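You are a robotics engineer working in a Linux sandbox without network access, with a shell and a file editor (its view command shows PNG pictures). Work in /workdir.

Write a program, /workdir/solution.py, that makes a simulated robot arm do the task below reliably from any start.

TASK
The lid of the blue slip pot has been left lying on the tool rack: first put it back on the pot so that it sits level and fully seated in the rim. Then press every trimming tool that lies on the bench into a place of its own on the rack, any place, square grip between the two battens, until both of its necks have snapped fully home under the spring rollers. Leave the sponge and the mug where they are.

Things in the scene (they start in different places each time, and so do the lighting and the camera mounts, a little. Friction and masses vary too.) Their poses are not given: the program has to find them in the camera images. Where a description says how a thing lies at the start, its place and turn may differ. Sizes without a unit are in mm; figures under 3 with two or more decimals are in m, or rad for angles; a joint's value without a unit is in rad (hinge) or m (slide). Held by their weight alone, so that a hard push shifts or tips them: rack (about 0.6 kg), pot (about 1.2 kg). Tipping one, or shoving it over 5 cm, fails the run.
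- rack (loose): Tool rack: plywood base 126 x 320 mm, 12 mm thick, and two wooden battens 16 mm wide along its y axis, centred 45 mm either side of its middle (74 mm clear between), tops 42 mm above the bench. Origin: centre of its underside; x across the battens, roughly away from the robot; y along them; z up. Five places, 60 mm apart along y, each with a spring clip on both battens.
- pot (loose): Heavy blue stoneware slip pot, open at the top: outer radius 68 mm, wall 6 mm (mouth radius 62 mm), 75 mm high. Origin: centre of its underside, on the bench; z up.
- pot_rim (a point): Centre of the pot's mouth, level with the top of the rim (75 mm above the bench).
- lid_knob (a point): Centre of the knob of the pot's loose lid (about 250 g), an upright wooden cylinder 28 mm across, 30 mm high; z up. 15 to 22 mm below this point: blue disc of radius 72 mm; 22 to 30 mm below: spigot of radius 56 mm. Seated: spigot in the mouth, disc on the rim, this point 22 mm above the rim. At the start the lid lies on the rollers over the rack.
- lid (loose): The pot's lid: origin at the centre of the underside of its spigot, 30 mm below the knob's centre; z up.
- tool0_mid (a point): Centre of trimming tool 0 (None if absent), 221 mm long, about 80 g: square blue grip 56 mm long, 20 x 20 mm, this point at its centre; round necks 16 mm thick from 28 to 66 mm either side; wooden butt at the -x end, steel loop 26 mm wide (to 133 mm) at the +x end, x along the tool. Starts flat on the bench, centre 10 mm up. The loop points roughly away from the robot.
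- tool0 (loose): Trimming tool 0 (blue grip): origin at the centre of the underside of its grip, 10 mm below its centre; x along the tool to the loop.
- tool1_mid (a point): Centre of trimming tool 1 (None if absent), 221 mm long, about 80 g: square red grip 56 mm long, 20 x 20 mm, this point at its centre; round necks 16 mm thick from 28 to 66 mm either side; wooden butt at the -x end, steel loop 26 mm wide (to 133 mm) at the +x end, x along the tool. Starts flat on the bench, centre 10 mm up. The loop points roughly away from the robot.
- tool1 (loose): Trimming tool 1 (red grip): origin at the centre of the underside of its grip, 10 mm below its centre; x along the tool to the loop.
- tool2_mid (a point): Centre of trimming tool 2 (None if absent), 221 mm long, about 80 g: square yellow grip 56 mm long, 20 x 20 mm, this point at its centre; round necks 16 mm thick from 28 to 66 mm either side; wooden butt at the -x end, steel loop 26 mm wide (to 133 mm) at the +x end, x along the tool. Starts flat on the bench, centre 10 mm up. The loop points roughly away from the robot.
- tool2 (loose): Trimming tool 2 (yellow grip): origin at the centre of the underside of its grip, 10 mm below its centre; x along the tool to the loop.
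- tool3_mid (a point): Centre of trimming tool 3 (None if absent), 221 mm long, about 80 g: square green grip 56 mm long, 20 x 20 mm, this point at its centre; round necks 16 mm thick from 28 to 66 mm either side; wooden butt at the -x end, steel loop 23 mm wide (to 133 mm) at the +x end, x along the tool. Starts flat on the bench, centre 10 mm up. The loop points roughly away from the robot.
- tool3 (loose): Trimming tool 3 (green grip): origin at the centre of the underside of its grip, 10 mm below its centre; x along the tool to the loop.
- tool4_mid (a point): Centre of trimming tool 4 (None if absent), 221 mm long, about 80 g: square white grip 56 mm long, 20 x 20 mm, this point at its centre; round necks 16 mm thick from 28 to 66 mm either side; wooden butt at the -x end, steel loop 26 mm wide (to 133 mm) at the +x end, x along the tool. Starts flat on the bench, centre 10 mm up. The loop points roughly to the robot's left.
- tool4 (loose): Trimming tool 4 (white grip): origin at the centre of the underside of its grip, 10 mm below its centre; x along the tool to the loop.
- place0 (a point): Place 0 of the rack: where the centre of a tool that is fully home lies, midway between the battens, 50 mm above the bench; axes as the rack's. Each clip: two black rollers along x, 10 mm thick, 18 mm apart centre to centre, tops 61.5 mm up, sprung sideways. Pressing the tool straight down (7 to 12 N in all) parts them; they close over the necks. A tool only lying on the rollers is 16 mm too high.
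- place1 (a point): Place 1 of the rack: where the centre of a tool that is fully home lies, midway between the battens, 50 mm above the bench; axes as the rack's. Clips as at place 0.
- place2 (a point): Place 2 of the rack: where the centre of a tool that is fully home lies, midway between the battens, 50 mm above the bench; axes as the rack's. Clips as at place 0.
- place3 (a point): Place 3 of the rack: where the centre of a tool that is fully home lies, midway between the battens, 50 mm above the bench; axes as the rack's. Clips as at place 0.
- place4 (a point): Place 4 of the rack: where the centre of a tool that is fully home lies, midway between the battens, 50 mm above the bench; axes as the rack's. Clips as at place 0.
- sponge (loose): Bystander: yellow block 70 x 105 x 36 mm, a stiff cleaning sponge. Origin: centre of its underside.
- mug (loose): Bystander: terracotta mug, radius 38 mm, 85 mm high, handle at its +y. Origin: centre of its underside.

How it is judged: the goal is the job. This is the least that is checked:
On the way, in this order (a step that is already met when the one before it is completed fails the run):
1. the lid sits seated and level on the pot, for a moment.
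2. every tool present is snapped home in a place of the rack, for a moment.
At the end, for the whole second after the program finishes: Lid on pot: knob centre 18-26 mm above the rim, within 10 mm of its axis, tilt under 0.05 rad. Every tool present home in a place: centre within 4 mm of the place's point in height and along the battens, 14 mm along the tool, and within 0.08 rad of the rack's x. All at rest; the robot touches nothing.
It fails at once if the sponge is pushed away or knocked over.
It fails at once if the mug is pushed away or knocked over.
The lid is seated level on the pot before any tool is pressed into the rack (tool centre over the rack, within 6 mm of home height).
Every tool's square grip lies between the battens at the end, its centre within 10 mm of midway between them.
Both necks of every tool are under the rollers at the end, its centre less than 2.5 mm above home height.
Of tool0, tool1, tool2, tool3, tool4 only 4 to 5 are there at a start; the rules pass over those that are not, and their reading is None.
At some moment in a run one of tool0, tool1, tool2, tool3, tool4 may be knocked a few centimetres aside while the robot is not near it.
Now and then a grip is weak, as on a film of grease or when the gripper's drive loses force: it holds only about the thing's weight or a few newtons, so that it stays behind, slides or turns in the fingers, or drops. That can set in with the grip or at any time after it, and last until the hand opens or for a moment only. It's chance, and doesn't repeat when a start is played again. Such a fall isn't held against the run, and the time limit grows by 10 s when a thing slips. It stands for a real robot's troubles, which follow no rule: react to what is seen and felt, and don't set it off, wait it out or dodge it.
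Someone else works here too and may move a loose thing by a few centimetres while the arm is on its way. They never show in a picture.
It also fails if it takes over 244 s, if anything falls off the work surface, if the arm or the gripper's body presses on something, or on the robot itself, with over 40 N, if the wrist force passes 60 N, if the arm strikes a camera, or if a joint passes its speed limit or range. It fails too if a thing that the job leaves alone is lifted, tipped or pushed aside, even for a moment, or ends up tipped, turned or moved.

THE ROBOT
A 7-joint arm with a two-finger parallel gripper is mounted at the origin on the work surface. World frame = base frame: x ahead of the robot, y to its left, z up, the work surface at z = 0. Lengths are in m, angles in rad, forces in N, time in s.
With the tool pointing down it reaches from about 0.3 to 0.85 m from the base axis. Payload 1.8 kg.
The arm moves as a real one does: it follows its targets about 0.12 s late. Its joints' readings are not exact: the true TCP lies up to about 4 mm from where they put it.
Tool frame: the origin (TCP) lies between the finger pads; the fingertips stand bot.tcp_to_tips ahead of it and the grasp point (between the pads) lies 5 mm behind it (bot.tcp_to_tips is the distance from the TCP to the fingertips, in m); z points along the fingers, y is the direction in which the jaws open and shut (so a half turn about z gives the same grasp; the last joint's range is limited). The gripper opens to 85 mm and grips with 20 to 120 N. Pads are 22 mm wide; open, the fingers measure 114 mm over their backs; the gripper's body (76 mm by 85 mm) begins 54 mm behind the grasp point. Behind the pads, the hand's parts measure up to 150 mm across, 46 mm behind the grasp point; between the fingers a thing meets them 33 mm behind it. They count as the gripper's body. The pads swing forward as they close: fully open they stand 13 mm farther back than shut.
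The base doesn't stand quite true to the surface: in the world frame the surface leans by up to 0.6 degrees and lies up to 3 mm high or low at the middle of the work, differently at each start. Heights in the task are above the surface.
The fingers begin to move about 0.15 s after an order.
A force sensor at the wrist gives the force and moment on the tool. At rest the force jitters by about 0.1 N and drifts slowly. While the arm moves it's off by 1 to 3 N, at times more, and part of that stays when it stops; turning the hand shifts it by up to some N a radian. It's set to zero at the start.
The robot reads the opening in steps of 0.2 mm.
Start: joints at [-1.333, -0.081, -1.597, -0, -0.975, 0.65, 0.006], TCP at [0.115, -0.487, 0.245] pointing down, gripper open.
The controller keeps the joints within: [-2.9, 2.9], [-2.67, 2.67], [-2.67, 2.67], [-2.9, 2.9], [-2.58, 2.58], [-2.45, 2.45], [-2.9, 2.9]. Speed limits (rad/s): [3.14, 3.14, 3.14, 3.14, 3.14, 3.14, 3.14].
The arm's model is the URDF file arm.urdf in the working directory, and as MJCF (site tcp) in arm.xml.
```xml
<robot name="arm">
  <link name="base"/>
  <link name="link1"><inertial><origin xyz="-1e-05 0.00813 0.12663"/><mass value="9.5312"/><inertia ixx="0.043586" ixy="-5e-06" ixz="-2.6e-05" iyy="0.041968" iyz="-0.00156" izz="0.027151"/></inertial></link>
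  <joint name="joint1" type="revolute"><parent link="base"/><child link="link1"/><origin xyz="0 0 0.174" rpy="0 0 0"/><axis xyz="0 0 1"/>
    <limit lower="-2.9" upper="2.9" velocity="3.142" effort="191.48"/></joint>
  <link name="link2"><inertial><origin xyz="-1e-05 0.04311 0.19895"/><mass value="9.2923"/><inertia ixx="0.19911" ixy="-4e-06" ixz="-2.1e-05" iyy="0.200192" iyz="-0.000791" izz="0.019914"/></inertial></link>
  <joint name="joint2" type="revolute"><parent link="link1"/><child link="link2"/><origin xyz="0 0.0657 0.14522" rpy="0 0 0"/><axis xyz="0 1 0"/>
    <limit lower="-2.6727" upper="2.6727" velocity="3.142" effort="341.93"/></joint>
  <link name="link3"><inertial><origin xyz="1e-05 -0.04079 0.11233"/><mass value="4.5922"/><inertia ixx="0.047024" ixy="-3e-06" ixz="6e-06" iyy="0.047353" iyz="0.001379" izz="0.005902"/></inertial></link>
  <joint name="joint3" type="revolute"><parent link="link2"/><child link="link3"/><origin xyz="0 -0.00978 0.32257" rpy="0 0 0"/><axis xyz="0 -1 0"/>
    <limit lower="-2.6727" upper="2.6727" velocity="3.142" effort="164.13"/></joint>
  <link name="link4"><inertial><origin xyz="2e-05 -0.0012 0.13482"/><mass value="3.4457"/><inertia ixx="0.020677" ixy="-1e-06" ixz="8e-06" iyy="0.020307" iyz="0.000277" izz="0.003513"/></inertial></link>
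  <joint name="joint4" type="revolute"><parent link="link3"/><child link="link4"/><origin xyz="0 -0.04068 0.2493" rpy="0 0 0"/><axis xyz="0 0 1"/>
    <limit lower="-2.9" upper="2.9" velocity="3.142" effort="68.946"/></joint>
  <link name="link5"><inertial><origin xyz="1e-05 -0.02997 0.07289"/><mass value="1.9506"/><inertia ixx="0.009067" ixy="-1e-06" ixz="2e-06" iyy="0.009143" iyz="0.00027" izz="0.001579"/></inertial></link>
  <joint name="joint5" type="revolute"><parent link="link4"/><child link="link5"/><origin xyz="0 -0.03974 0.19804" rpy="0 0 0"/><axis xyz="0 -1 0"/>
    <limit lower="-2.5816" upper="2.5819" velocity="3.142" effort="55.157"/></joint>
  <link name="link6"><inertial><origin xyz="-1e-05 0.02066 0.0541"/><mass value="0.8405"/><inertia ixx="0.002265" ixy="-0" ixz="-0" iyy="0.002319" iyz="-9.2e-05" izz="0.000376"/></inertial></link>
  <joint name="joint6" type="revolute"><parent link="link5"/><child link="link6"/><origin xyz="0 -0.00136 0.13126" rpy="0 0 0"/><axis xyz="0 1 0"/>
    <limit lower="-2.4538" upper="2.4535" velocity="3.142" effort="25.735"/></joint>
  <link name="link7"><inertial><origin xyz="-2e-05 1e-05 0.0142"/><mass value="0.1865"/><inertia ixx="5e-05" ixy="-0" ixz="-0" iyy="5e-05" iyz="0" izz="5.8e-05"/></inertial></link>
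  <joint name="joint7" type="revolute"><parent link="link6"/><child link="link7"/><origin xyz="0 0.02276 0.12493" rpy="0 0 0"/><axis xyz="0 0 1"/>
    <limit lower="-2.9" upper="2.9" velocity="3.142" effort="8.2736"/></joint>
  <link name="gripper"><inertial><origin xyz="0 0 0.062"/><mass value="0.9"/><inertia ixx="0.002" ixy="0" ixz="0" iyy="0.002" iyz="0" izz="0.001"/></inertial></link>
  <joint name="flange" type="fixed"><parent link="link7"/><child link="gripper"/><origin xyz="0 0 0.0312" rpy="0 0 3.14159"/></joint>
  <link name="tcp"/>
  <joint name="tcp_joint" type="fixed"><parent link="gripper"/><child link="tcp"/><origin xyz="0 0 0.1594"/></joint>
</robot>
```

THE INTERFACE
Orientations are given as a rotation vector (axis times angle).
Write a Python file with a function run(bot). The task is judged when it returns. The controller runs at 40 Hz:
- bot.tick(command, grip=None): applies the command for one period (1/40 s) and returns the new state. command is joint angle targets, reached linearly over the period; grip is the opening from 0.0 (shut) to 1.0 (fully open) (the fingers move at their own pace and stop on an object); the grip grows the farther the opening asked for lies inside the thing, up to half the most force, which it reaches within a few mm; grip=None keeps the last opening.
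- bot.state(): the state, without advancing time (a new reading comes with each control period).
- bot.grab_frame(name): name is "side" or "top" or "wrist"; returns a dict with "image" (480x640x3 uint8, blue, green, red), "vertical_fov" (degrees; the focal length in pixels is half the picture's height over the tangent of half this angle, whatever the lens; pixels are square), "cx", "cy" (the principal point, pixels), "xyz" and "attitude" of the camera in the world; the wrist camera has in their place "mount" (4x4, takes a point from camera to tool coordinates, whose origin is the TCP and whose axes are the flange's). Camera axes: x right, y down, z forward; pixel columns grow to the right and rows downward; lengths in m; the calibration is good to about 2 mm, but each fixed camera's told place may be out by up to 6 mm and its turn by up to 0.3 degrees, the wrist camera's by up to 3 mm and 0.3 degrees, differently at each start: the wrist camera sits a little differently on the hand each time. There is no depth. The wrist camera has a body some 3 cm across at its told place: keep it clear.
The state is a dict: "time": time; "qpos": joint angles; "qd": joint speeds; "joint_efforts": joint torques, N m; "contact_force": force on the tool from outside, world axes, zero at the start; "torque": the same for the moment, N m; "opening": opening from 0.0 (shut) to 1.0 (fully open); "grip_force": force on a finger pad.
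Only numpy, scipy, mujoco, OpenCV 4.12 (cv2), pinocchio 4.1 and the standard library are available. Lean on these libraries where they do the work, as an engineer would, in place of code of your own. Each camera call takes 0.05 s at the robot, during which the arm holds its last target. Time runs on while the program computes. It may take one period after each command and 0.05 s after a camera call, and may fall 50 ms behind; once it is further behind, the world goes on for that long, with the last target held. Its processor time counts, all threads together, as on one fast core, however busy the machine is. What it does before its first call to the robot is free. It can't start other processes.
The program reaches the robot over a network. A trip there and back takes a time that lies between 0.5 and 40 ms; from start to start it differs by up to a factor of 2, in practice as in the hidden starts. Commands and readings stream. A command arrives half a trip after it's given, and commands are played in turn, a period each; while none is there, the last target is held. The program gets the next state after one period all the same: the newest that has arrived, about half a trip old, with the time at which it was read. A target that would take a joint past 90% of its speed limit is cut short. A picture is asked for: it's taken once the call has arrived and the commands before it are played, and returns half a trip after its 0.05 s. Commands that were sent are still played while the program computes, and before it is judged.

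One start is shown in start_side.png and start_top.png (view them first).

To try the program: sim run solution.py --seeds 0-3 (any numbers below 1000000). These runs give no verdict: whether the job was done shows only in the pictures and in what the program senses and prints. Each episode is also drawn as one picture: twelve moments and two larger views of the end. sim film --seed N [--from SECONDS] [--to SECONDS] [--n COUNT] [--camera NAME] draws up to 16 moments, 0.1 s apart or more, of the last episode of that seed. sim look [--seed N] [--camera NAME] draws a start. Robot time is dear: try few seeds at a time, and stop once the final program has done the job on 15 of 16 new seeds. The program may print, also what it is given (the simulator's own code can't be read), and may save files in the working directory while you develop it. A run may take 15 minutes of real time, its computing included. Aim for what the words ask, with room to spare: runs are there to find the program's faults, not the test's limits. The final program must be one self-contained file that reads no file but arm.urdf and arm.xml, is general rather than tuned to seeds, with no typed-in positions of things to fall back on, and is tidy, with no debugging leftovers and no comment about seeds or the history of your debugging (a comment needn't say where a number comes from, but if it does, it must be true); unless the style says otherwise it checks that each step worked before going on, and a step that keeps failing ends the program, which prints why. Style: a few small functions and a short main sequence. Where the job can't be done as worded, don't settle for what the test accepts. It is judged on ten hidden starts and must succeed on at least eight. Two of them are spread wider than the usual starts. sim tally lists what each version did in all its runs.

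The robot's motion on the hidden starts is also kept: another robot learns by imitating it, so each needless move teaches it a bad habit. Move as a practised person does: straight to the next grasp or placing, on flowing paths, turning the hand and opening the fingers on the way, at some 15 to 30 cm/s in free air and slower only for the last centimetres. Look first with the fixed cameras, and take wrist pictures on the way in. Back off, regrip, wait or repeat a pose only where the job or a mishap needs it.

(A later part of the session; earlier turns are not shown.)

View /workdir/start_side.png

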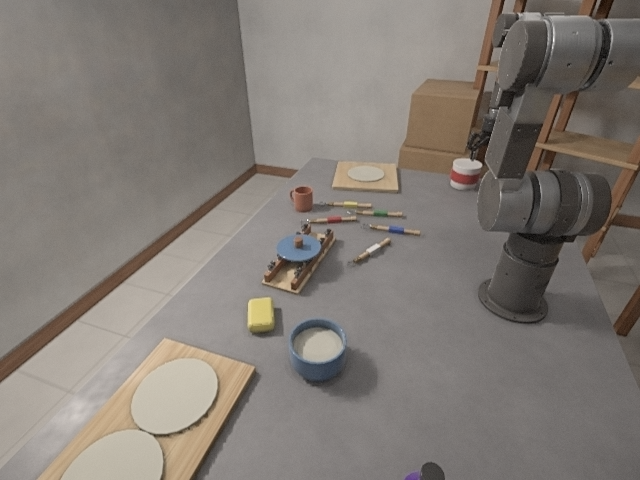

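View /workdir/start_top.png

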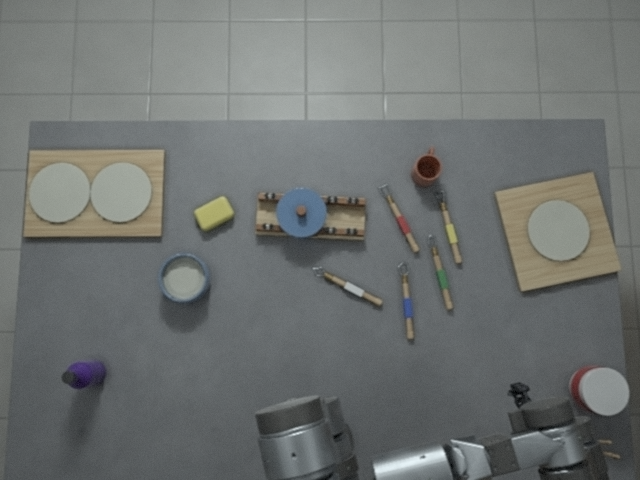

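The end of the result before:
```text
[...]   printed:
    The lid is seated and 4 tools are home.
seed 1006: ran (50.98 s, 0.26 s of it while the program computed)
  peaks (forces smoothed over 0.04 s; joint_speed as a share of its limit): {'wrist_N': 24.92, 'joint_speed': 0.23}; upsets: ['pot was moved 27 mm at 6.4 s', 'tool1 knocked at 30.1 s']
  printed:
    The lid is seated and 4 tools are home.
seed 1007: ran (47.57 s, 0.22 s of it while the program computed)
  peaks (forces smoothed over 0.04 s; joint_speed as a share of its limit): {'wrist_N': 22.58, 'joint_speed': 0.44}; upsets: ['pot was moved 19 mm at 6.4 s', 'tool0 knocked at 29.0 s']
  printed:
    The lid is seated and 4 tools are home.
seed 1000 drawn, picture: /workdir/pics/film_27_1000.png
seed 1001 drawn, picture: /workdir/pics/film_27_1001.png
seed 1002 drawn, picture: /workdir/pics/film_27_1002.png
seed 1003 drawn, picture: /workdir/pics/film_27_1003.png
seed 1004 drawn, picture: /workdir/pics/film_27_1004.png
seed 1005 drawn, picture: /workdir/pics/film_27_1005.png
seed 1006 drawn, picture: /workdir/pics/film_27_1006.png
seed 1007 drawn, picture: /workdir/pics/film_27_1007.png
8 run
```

```bash
cd /workdir; cat > ends.py <<'E'
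import cv2,numpy as np,glob,sys
o=[]
for s in sys.argv[1:]:
    f=sorted(glob.glob(f'pics/film_*_{s}.png'))[-1]; a=cv2.imread(f)[675:]
    top=cv2.resize(a[110:330,700:1100],(600,330),interpolation=cv2.INTER_CUBIC); w=cv2.resize(a[:,:600],(440,330))
    x=np.hstack([w,top]); cv2.putText(x,s,(450,25),0,.8,(0,255,255),2); o.append(x)
cv2.imwrite('m.png',np.vstack([np.hstack(o[i:i+2]) for i in range(0,len(o),2)]))
E
python ends.py $(seq 1000 1007)
```

View /workdir/m.png

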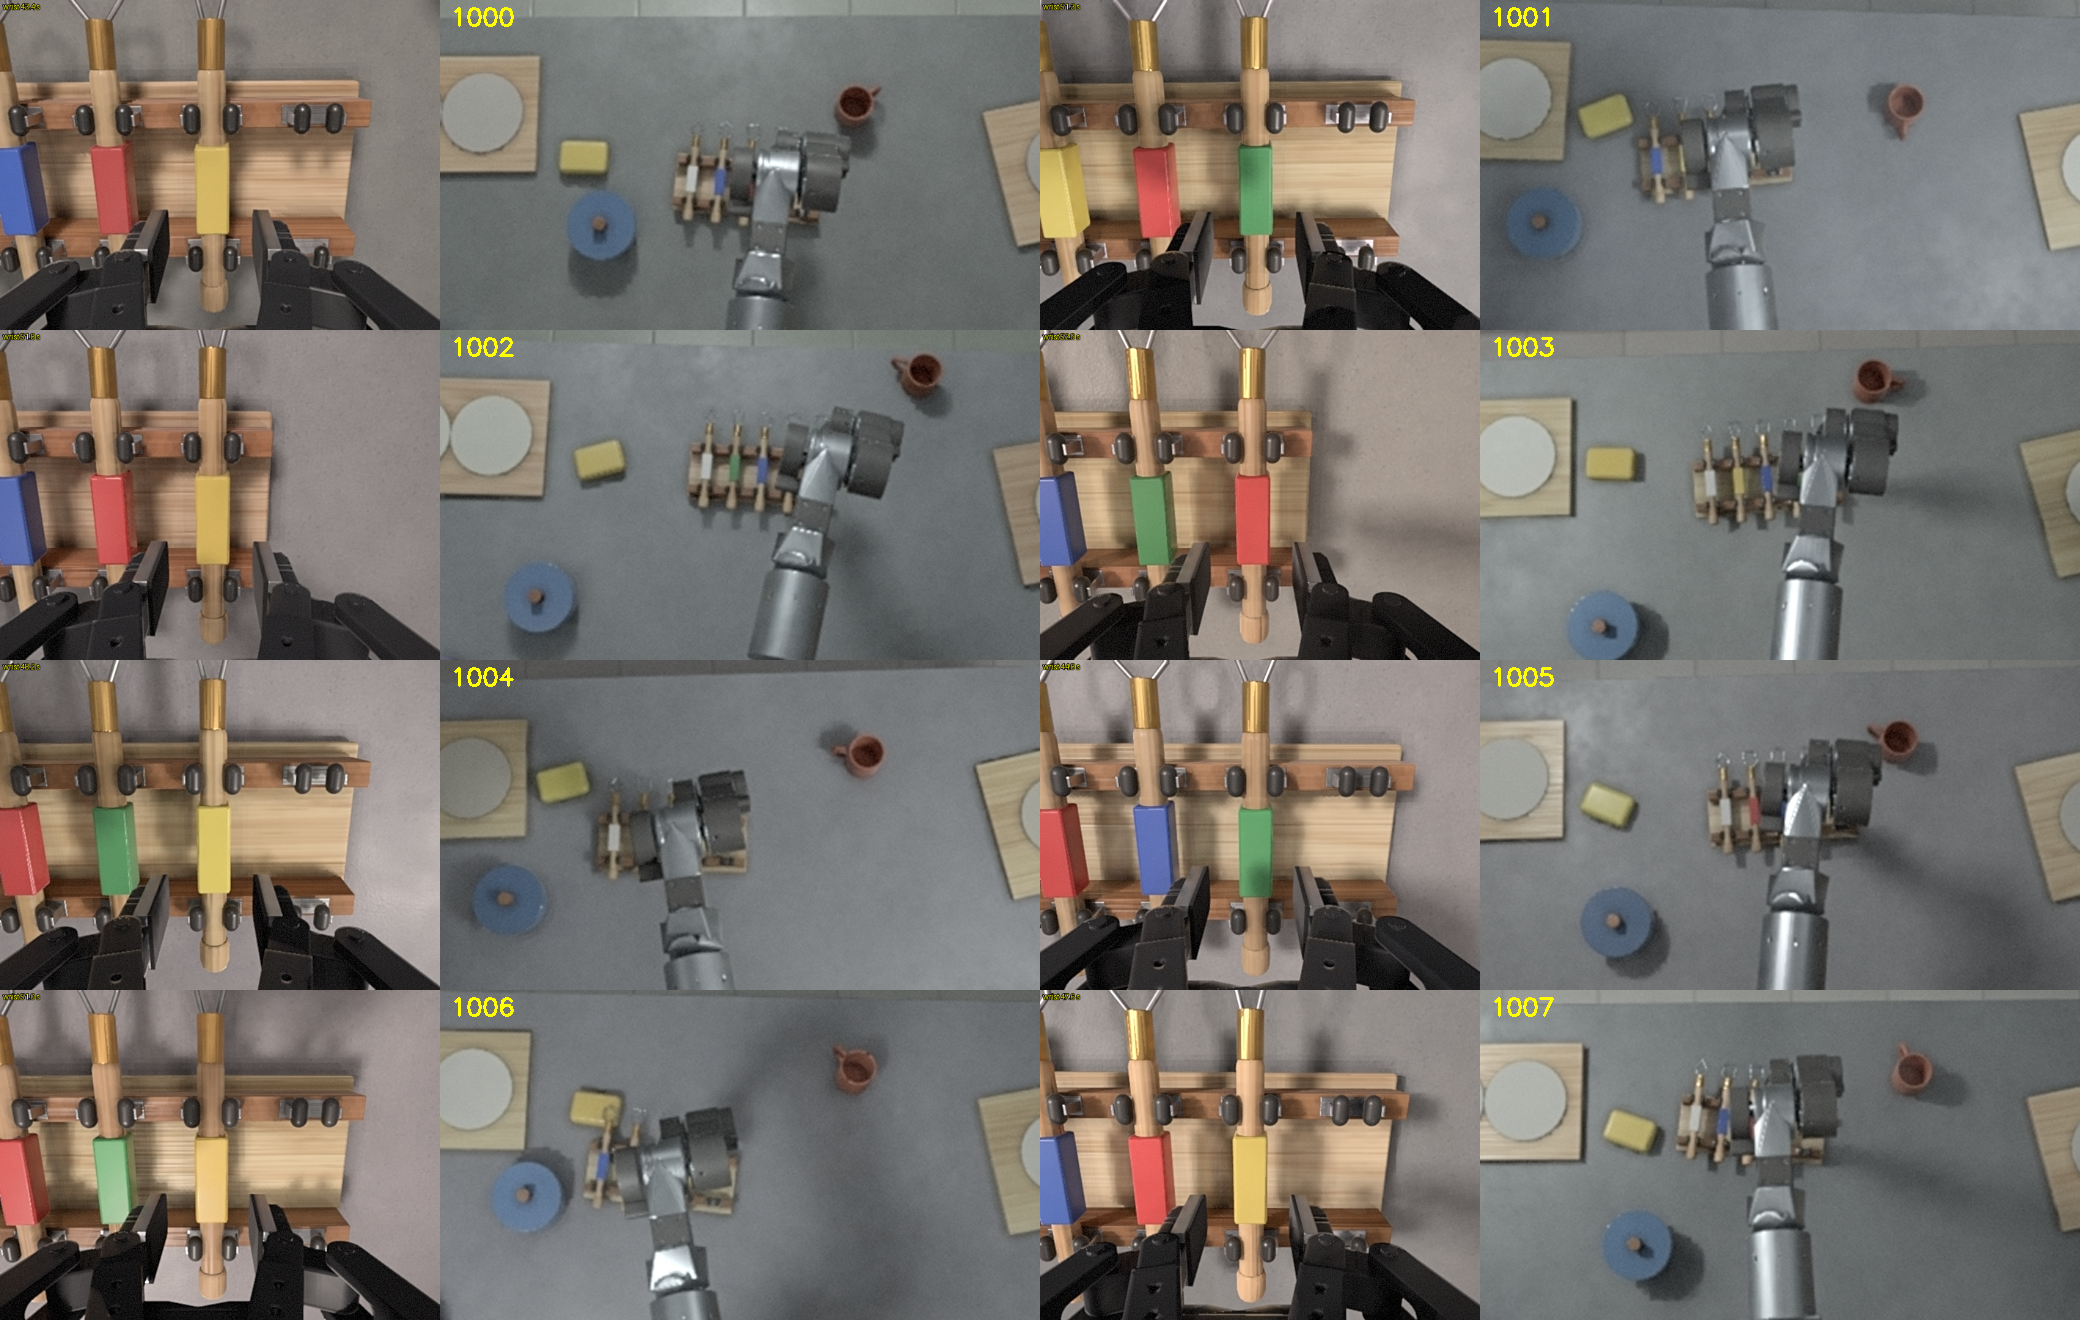

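```bash
cd /workdir; sim run solution.py --seeds 1008-1015 2>&1 | grep -v drawn | cut -c1-220; python ends.py $(seq 1008 1015)
sim film --seed 1006 --from 0 --to 50.9 --n 4 --camera top
```

View /workdir/m.png

```text
seed 1008: ran (47.68 s, 0.17 s of it while the program computed)
  peaks (forces smoothed over 0.04 s; joint_speed as a share of its limit): {'wrist_N': 24.8, 'joint_speed': 0.39}; upsets: ['pot was moved 19 mm at 6.4 s', 'tool3 knocked at 15.7 s']
  printed:
    The lid is seated and 4 tools are home.
seed 1009: ran (55.16 s, 0.24 s of it while the program computed)
  peaks (forces smoothed over 0.04 s; joint_speed as a share of its limit): {'wrist_N': 26.29, 'joint_speed': 0.44}; upsets: ['pot was moved 32 mm at 6.4 s', 'tool0 knocked at 6.5 s']
  printed:
    The lid is seated and 5 tools are home.
seed 1010: ran (44.68 s, 0.18 s of it while the program computed)
  peaks (forces smoothed over 0.04 s; joint_speed as a share of its limit): {'wrist_N': 22.54, 'joint_speed': 0.43}; upsets: ['tool4 knocked at 28.1 s']
  printed:
    The lid is seated and 4 tools are home.
seed 1011: ran (58.02 s, 0.19 s of it while the program computed)
  peaks (forces smoothed over 0.04 s; joint_speed as a share of its limit): {'wrist_N': 23.52, 'joint_speed': 0.42}; upsets: ['pot was moved 32 mm at 4.5 s', 'tool0 knocked at 7.6 s']
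  printed:
    racking the blue tool: it slipped out of the fingers
    The lid is seated and 5 tools are home.
seed 1012: ran (48.29 s, 0.22 s of it while the program computed)
  peaks (forces smoothed over 0.04 s; joint_speed as a share of its limit): {'wrist_N': 26.01, 'joint_speed': 0.21}; upsets: ['tool1 knocked at 29.2 s']
  printed:
    The lid is seated and 4 tools are home.
seed 1013: ran (47.48 s, 0.24 s of it while the program computed)
  peaks (forces smoothed over 0.04 s; joint_speed as a share of its limit): {'wrist_N': 21.49, 'joint_speed': 0.38}; upsets: ['pot was moved 30 mm at 6.7 s', 'tool1 knocked at 30.2 s']
  printed:
    racking the red tool: it slipped out of the fingers
    The lid is seated and 4 tools are home.
seed 1014: ran (50.28 s, 0.2 s of it while the program computed)
  peaks (forces smoothed over 0.04 s; joint_speed as a share of its limit): {'wrist_N': 21.46, 'joint_speed': 0.37}; upsets: ['tool4 knocked at 39.0 s']
  printed:
    The lid is seated and 4 tools are home.
seed 1015: ran (55.5 s, 0.3 s of it while the program computed)
  peaks (forces smoothed over 0.04 s; joint_speed as a share of its limit): {'wrist_N': 23.98, 'joint_speed': 0.49}; upsets: ['pot was moved 29 mm at 6.4 s', 'tool3 knocked at 37.9 s']
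  printed:
    racking the green tool: it slipped out of the fingers
    The lid is seated and 5 tools are home.
8 run
picture: /workdir/pics/part_0_1006.png
```

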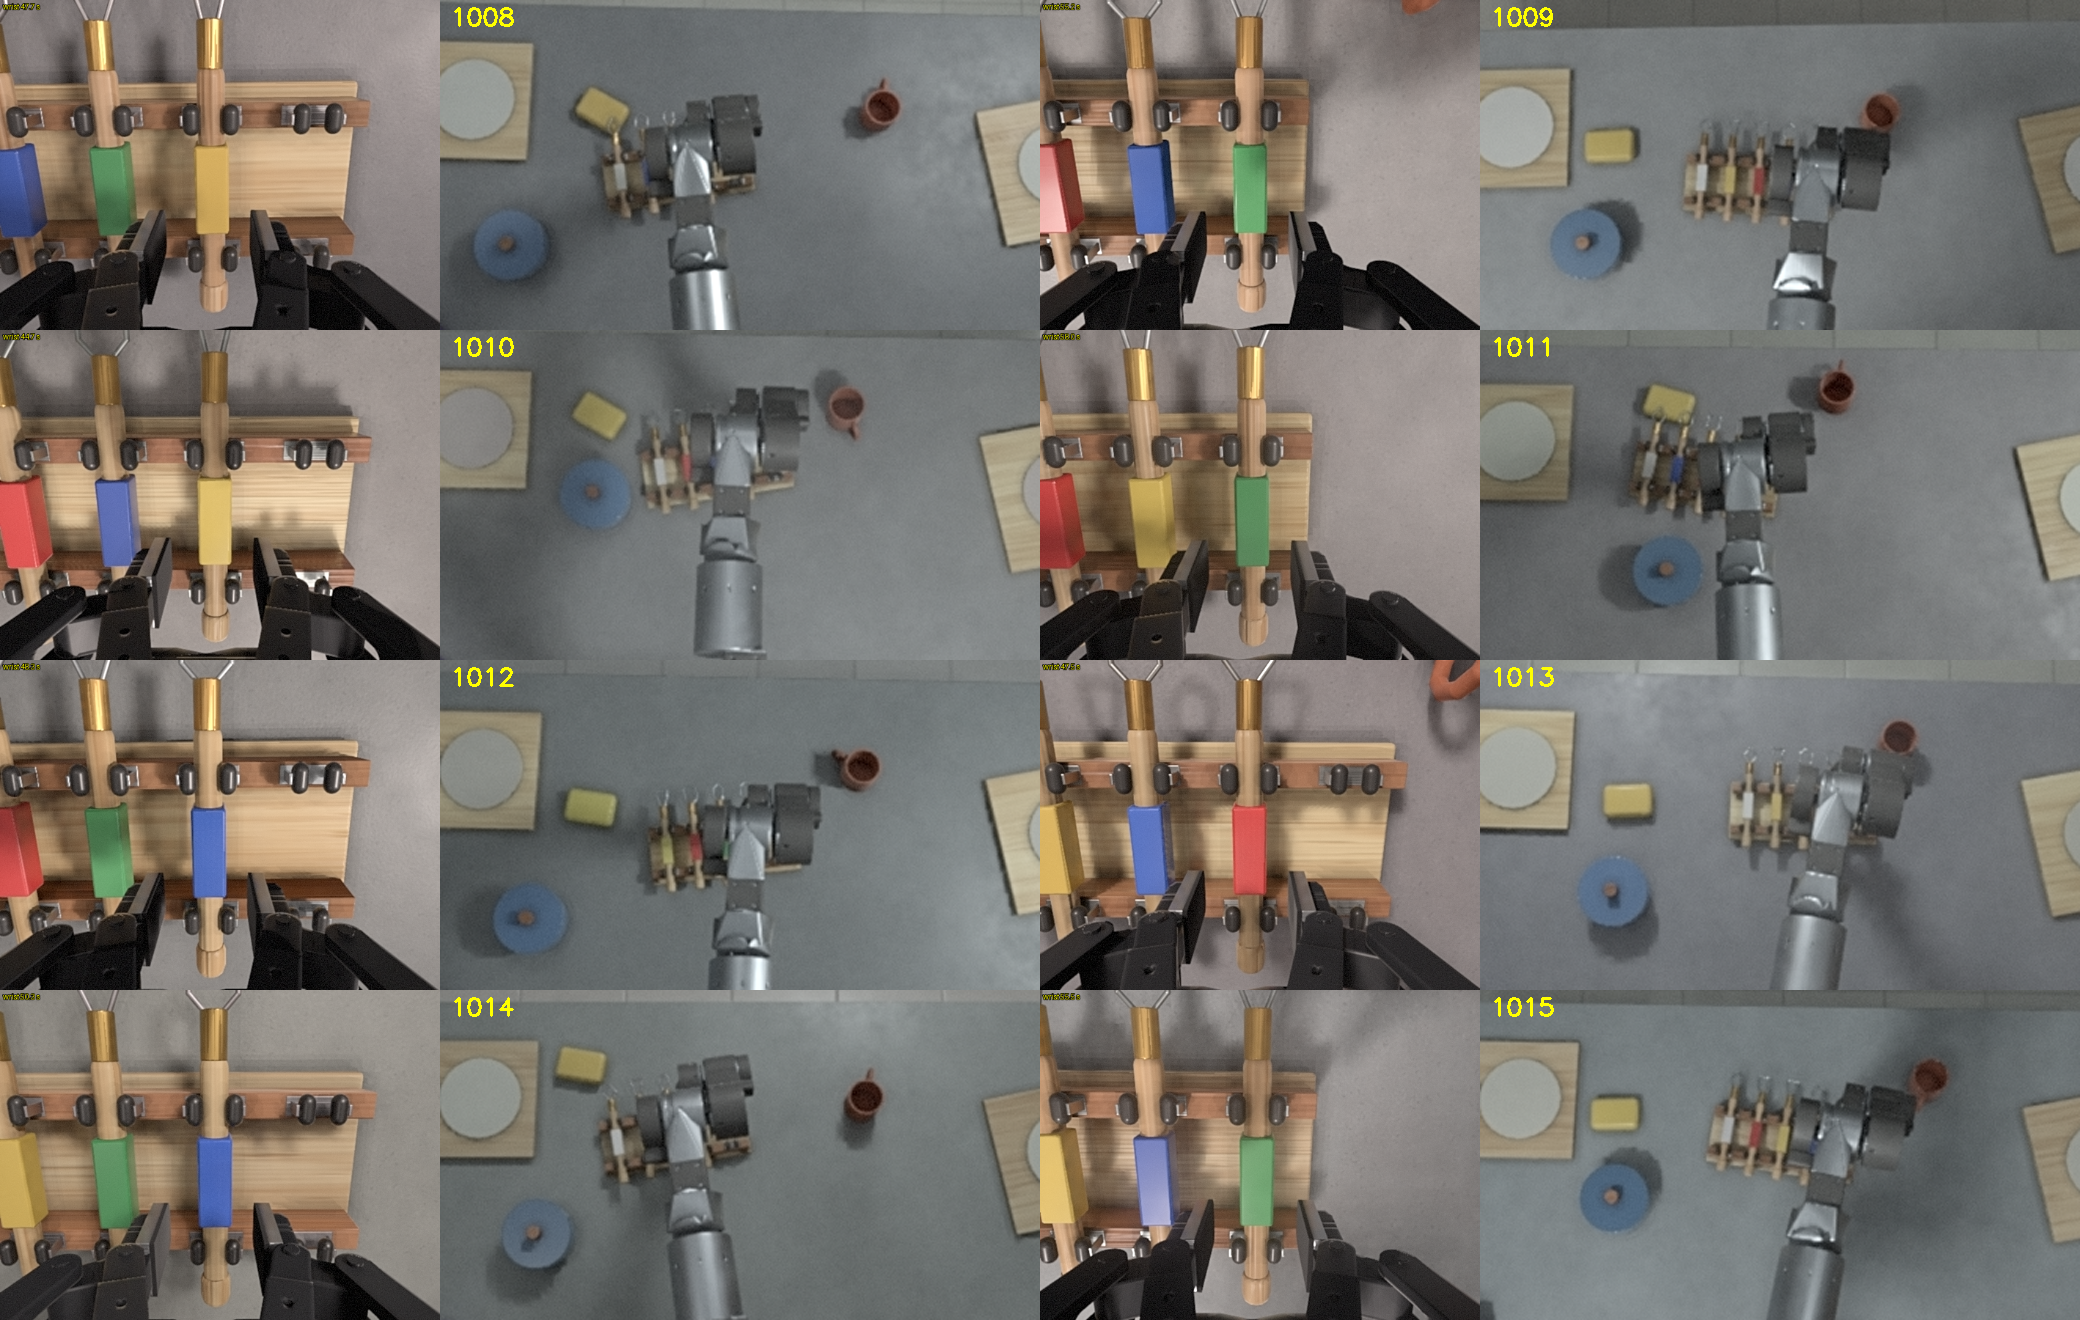

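```bash
cd /workdir; for s in $(seq 1000 1015); do f=$(sim look --seed $s --camera top | awk '{print $2}'); cp $f tops/$s.png; done
python - <<'E'
import cv2,numpy as np,glob
o=[]
for s in range(1000,1016):
    e=cv2.imread(sorted(glob.glob(f'pics/film_*_{s}.png'))[-1])[675:,600:]; b=cv2.resize(cv2.imread(f'tops/{s}.png'),(600,450),interpolation=cv2.INTER_AREA)
    d=cv2.addWeighted(cv2.convertScaleAbs(cv2.absdiff(e,b),alpha=4),1,b,.35,0)[110:310,110:480]; d=cv2.resize(d,None,fx=1.35,fy=1.35); cv2.putText(d,str(s),(5,20),0,.6,(0,255,255),1); o.append(d)
cv2.imwrite('m.png',np.vstack([np.hstack(o[i:i+4]) for i in range(0,16,4)]))
E
sim tally solution.py | tail -8; python - <<'E'
import ast,re
s=open('/workdir/solution.py').read(); t=ast.parse(s)
names=[n.name for n in ast.walk(t) if isinstance(n,(ast.FunctionDef,ast.ClassDef))]+re.findall(r'\b[A-Z][A-Z_]{2,}\b',s)
print(len(s.splitlines()),'lines; unused:',{n for n in names if len(re.findall(r'\b'+n+r'\b',s))<2})
E
```

View /workdir/m.png

```text
version 2, p1.py: 1 runs, on seeds 0; peak wrist force 3 N, highest fall 0 mm, largest shift of a thing to be left alone 0 mm
version 3, p2.py: 1 runs, on seeds 0; peak wrist force 36 N, highest fall 0 mm, largest shift of a thing to be left alone 0 mm
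version 4, dev.py: 2 runs, on seeds 0-1; peak wrist force 25 N, highest fall 1 mm, largest shift of a thing to be left alone 0 mm
version 5, dev.py: 4 runs, on seeds 2-5; peak wrist force 27 N, highest fall 0 mm, largest shift of a thing to be left alone 0 mm
version 6, devi.py: 3 runs, on seeds 6-8; peak wrist force 25 N, highest fall 98 mm, largest shift of a thing to be left alone 0 mm
version 7, devi.py: 3 runs, on seeds 7-9; peak wrist force 24 N, highest fall 46 mm, largest shift of a thing to be left alone 0 mm
version 8, dev.py: 3 runs, on seeds 19,38,59; peak wrist force 26 N, highest fall 0 mm, largest shift of a thing to be left alone 0 mm
version 9, solution.py as it stands: 16 runs, on seeds 1000-1015; peak wrist force 27 N, highest fall 0 mm, largest shift of a thing to be left alone 0 mm
882 lines; unused: {'LUT', 'INTER_LINEAR', 'run'}
```

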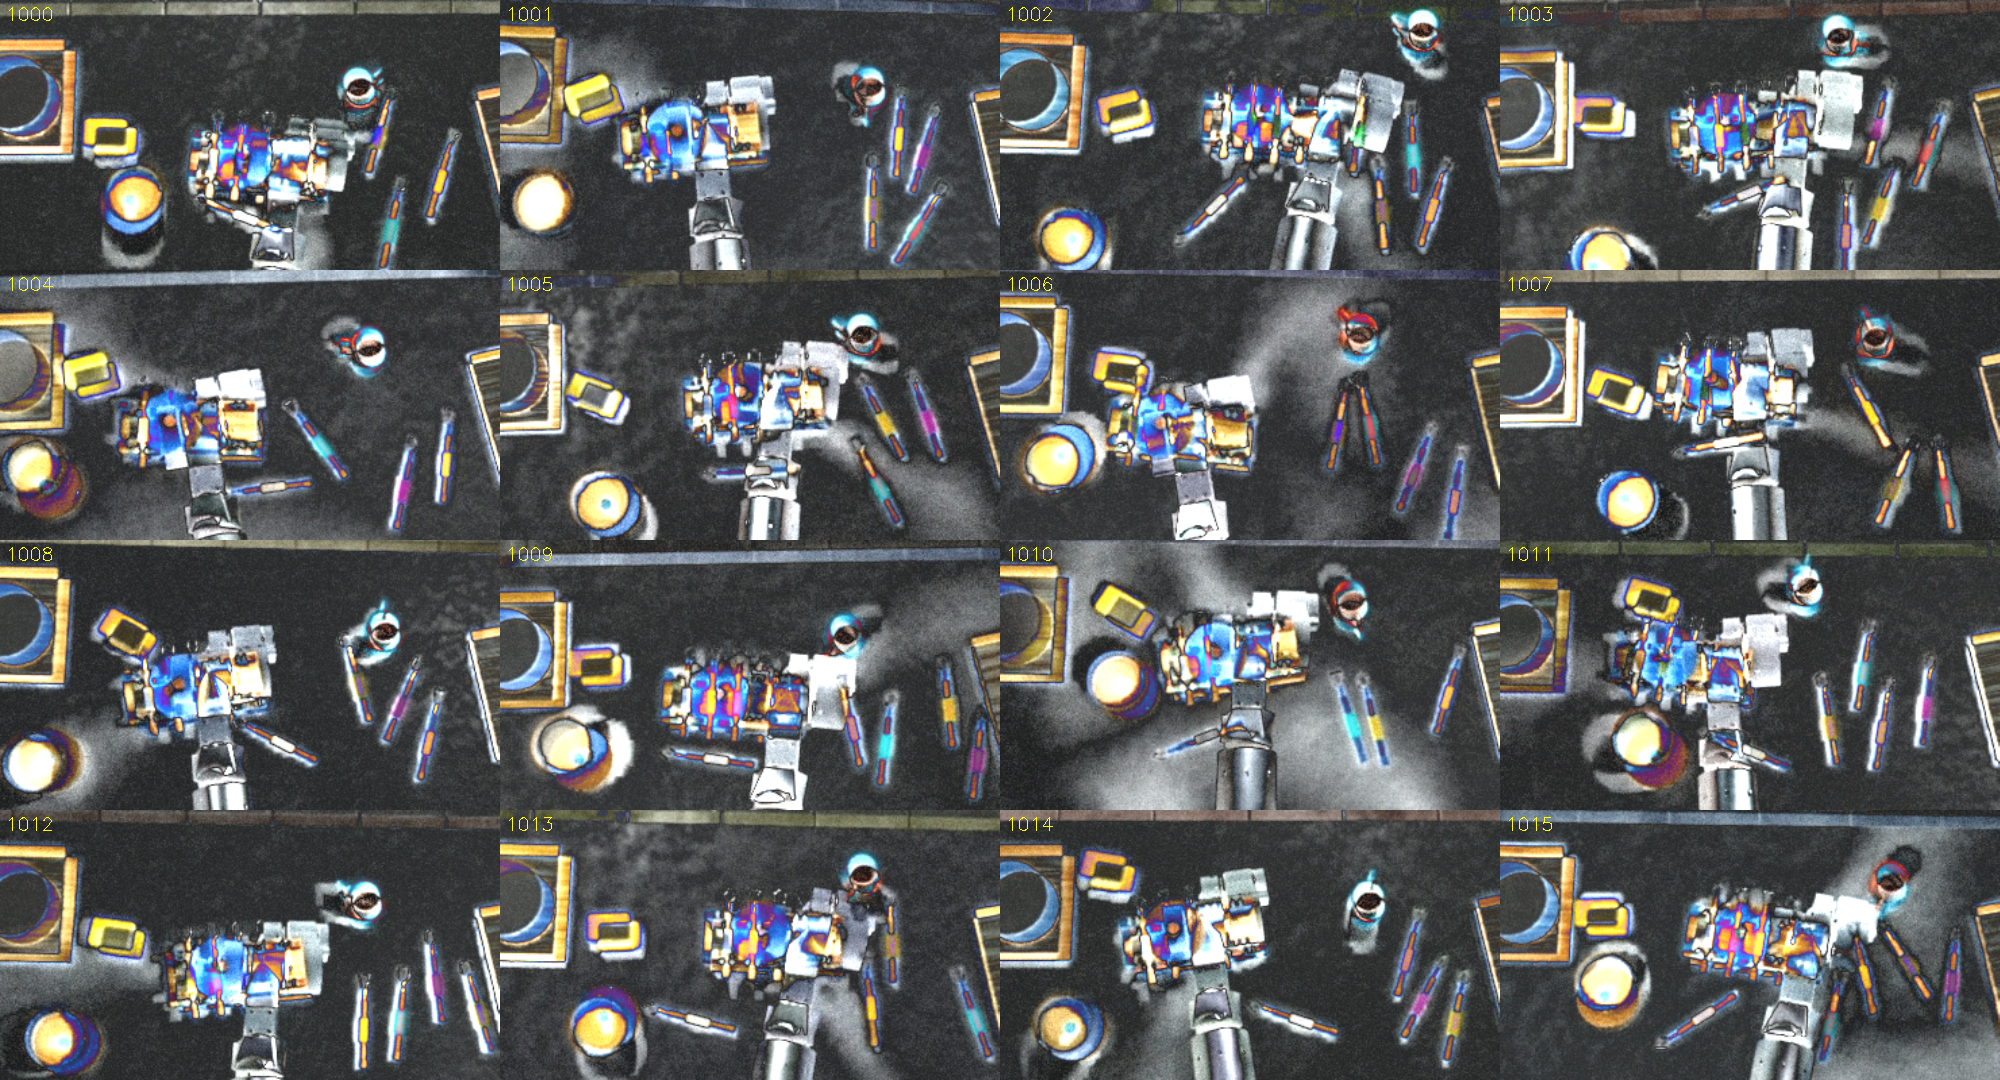

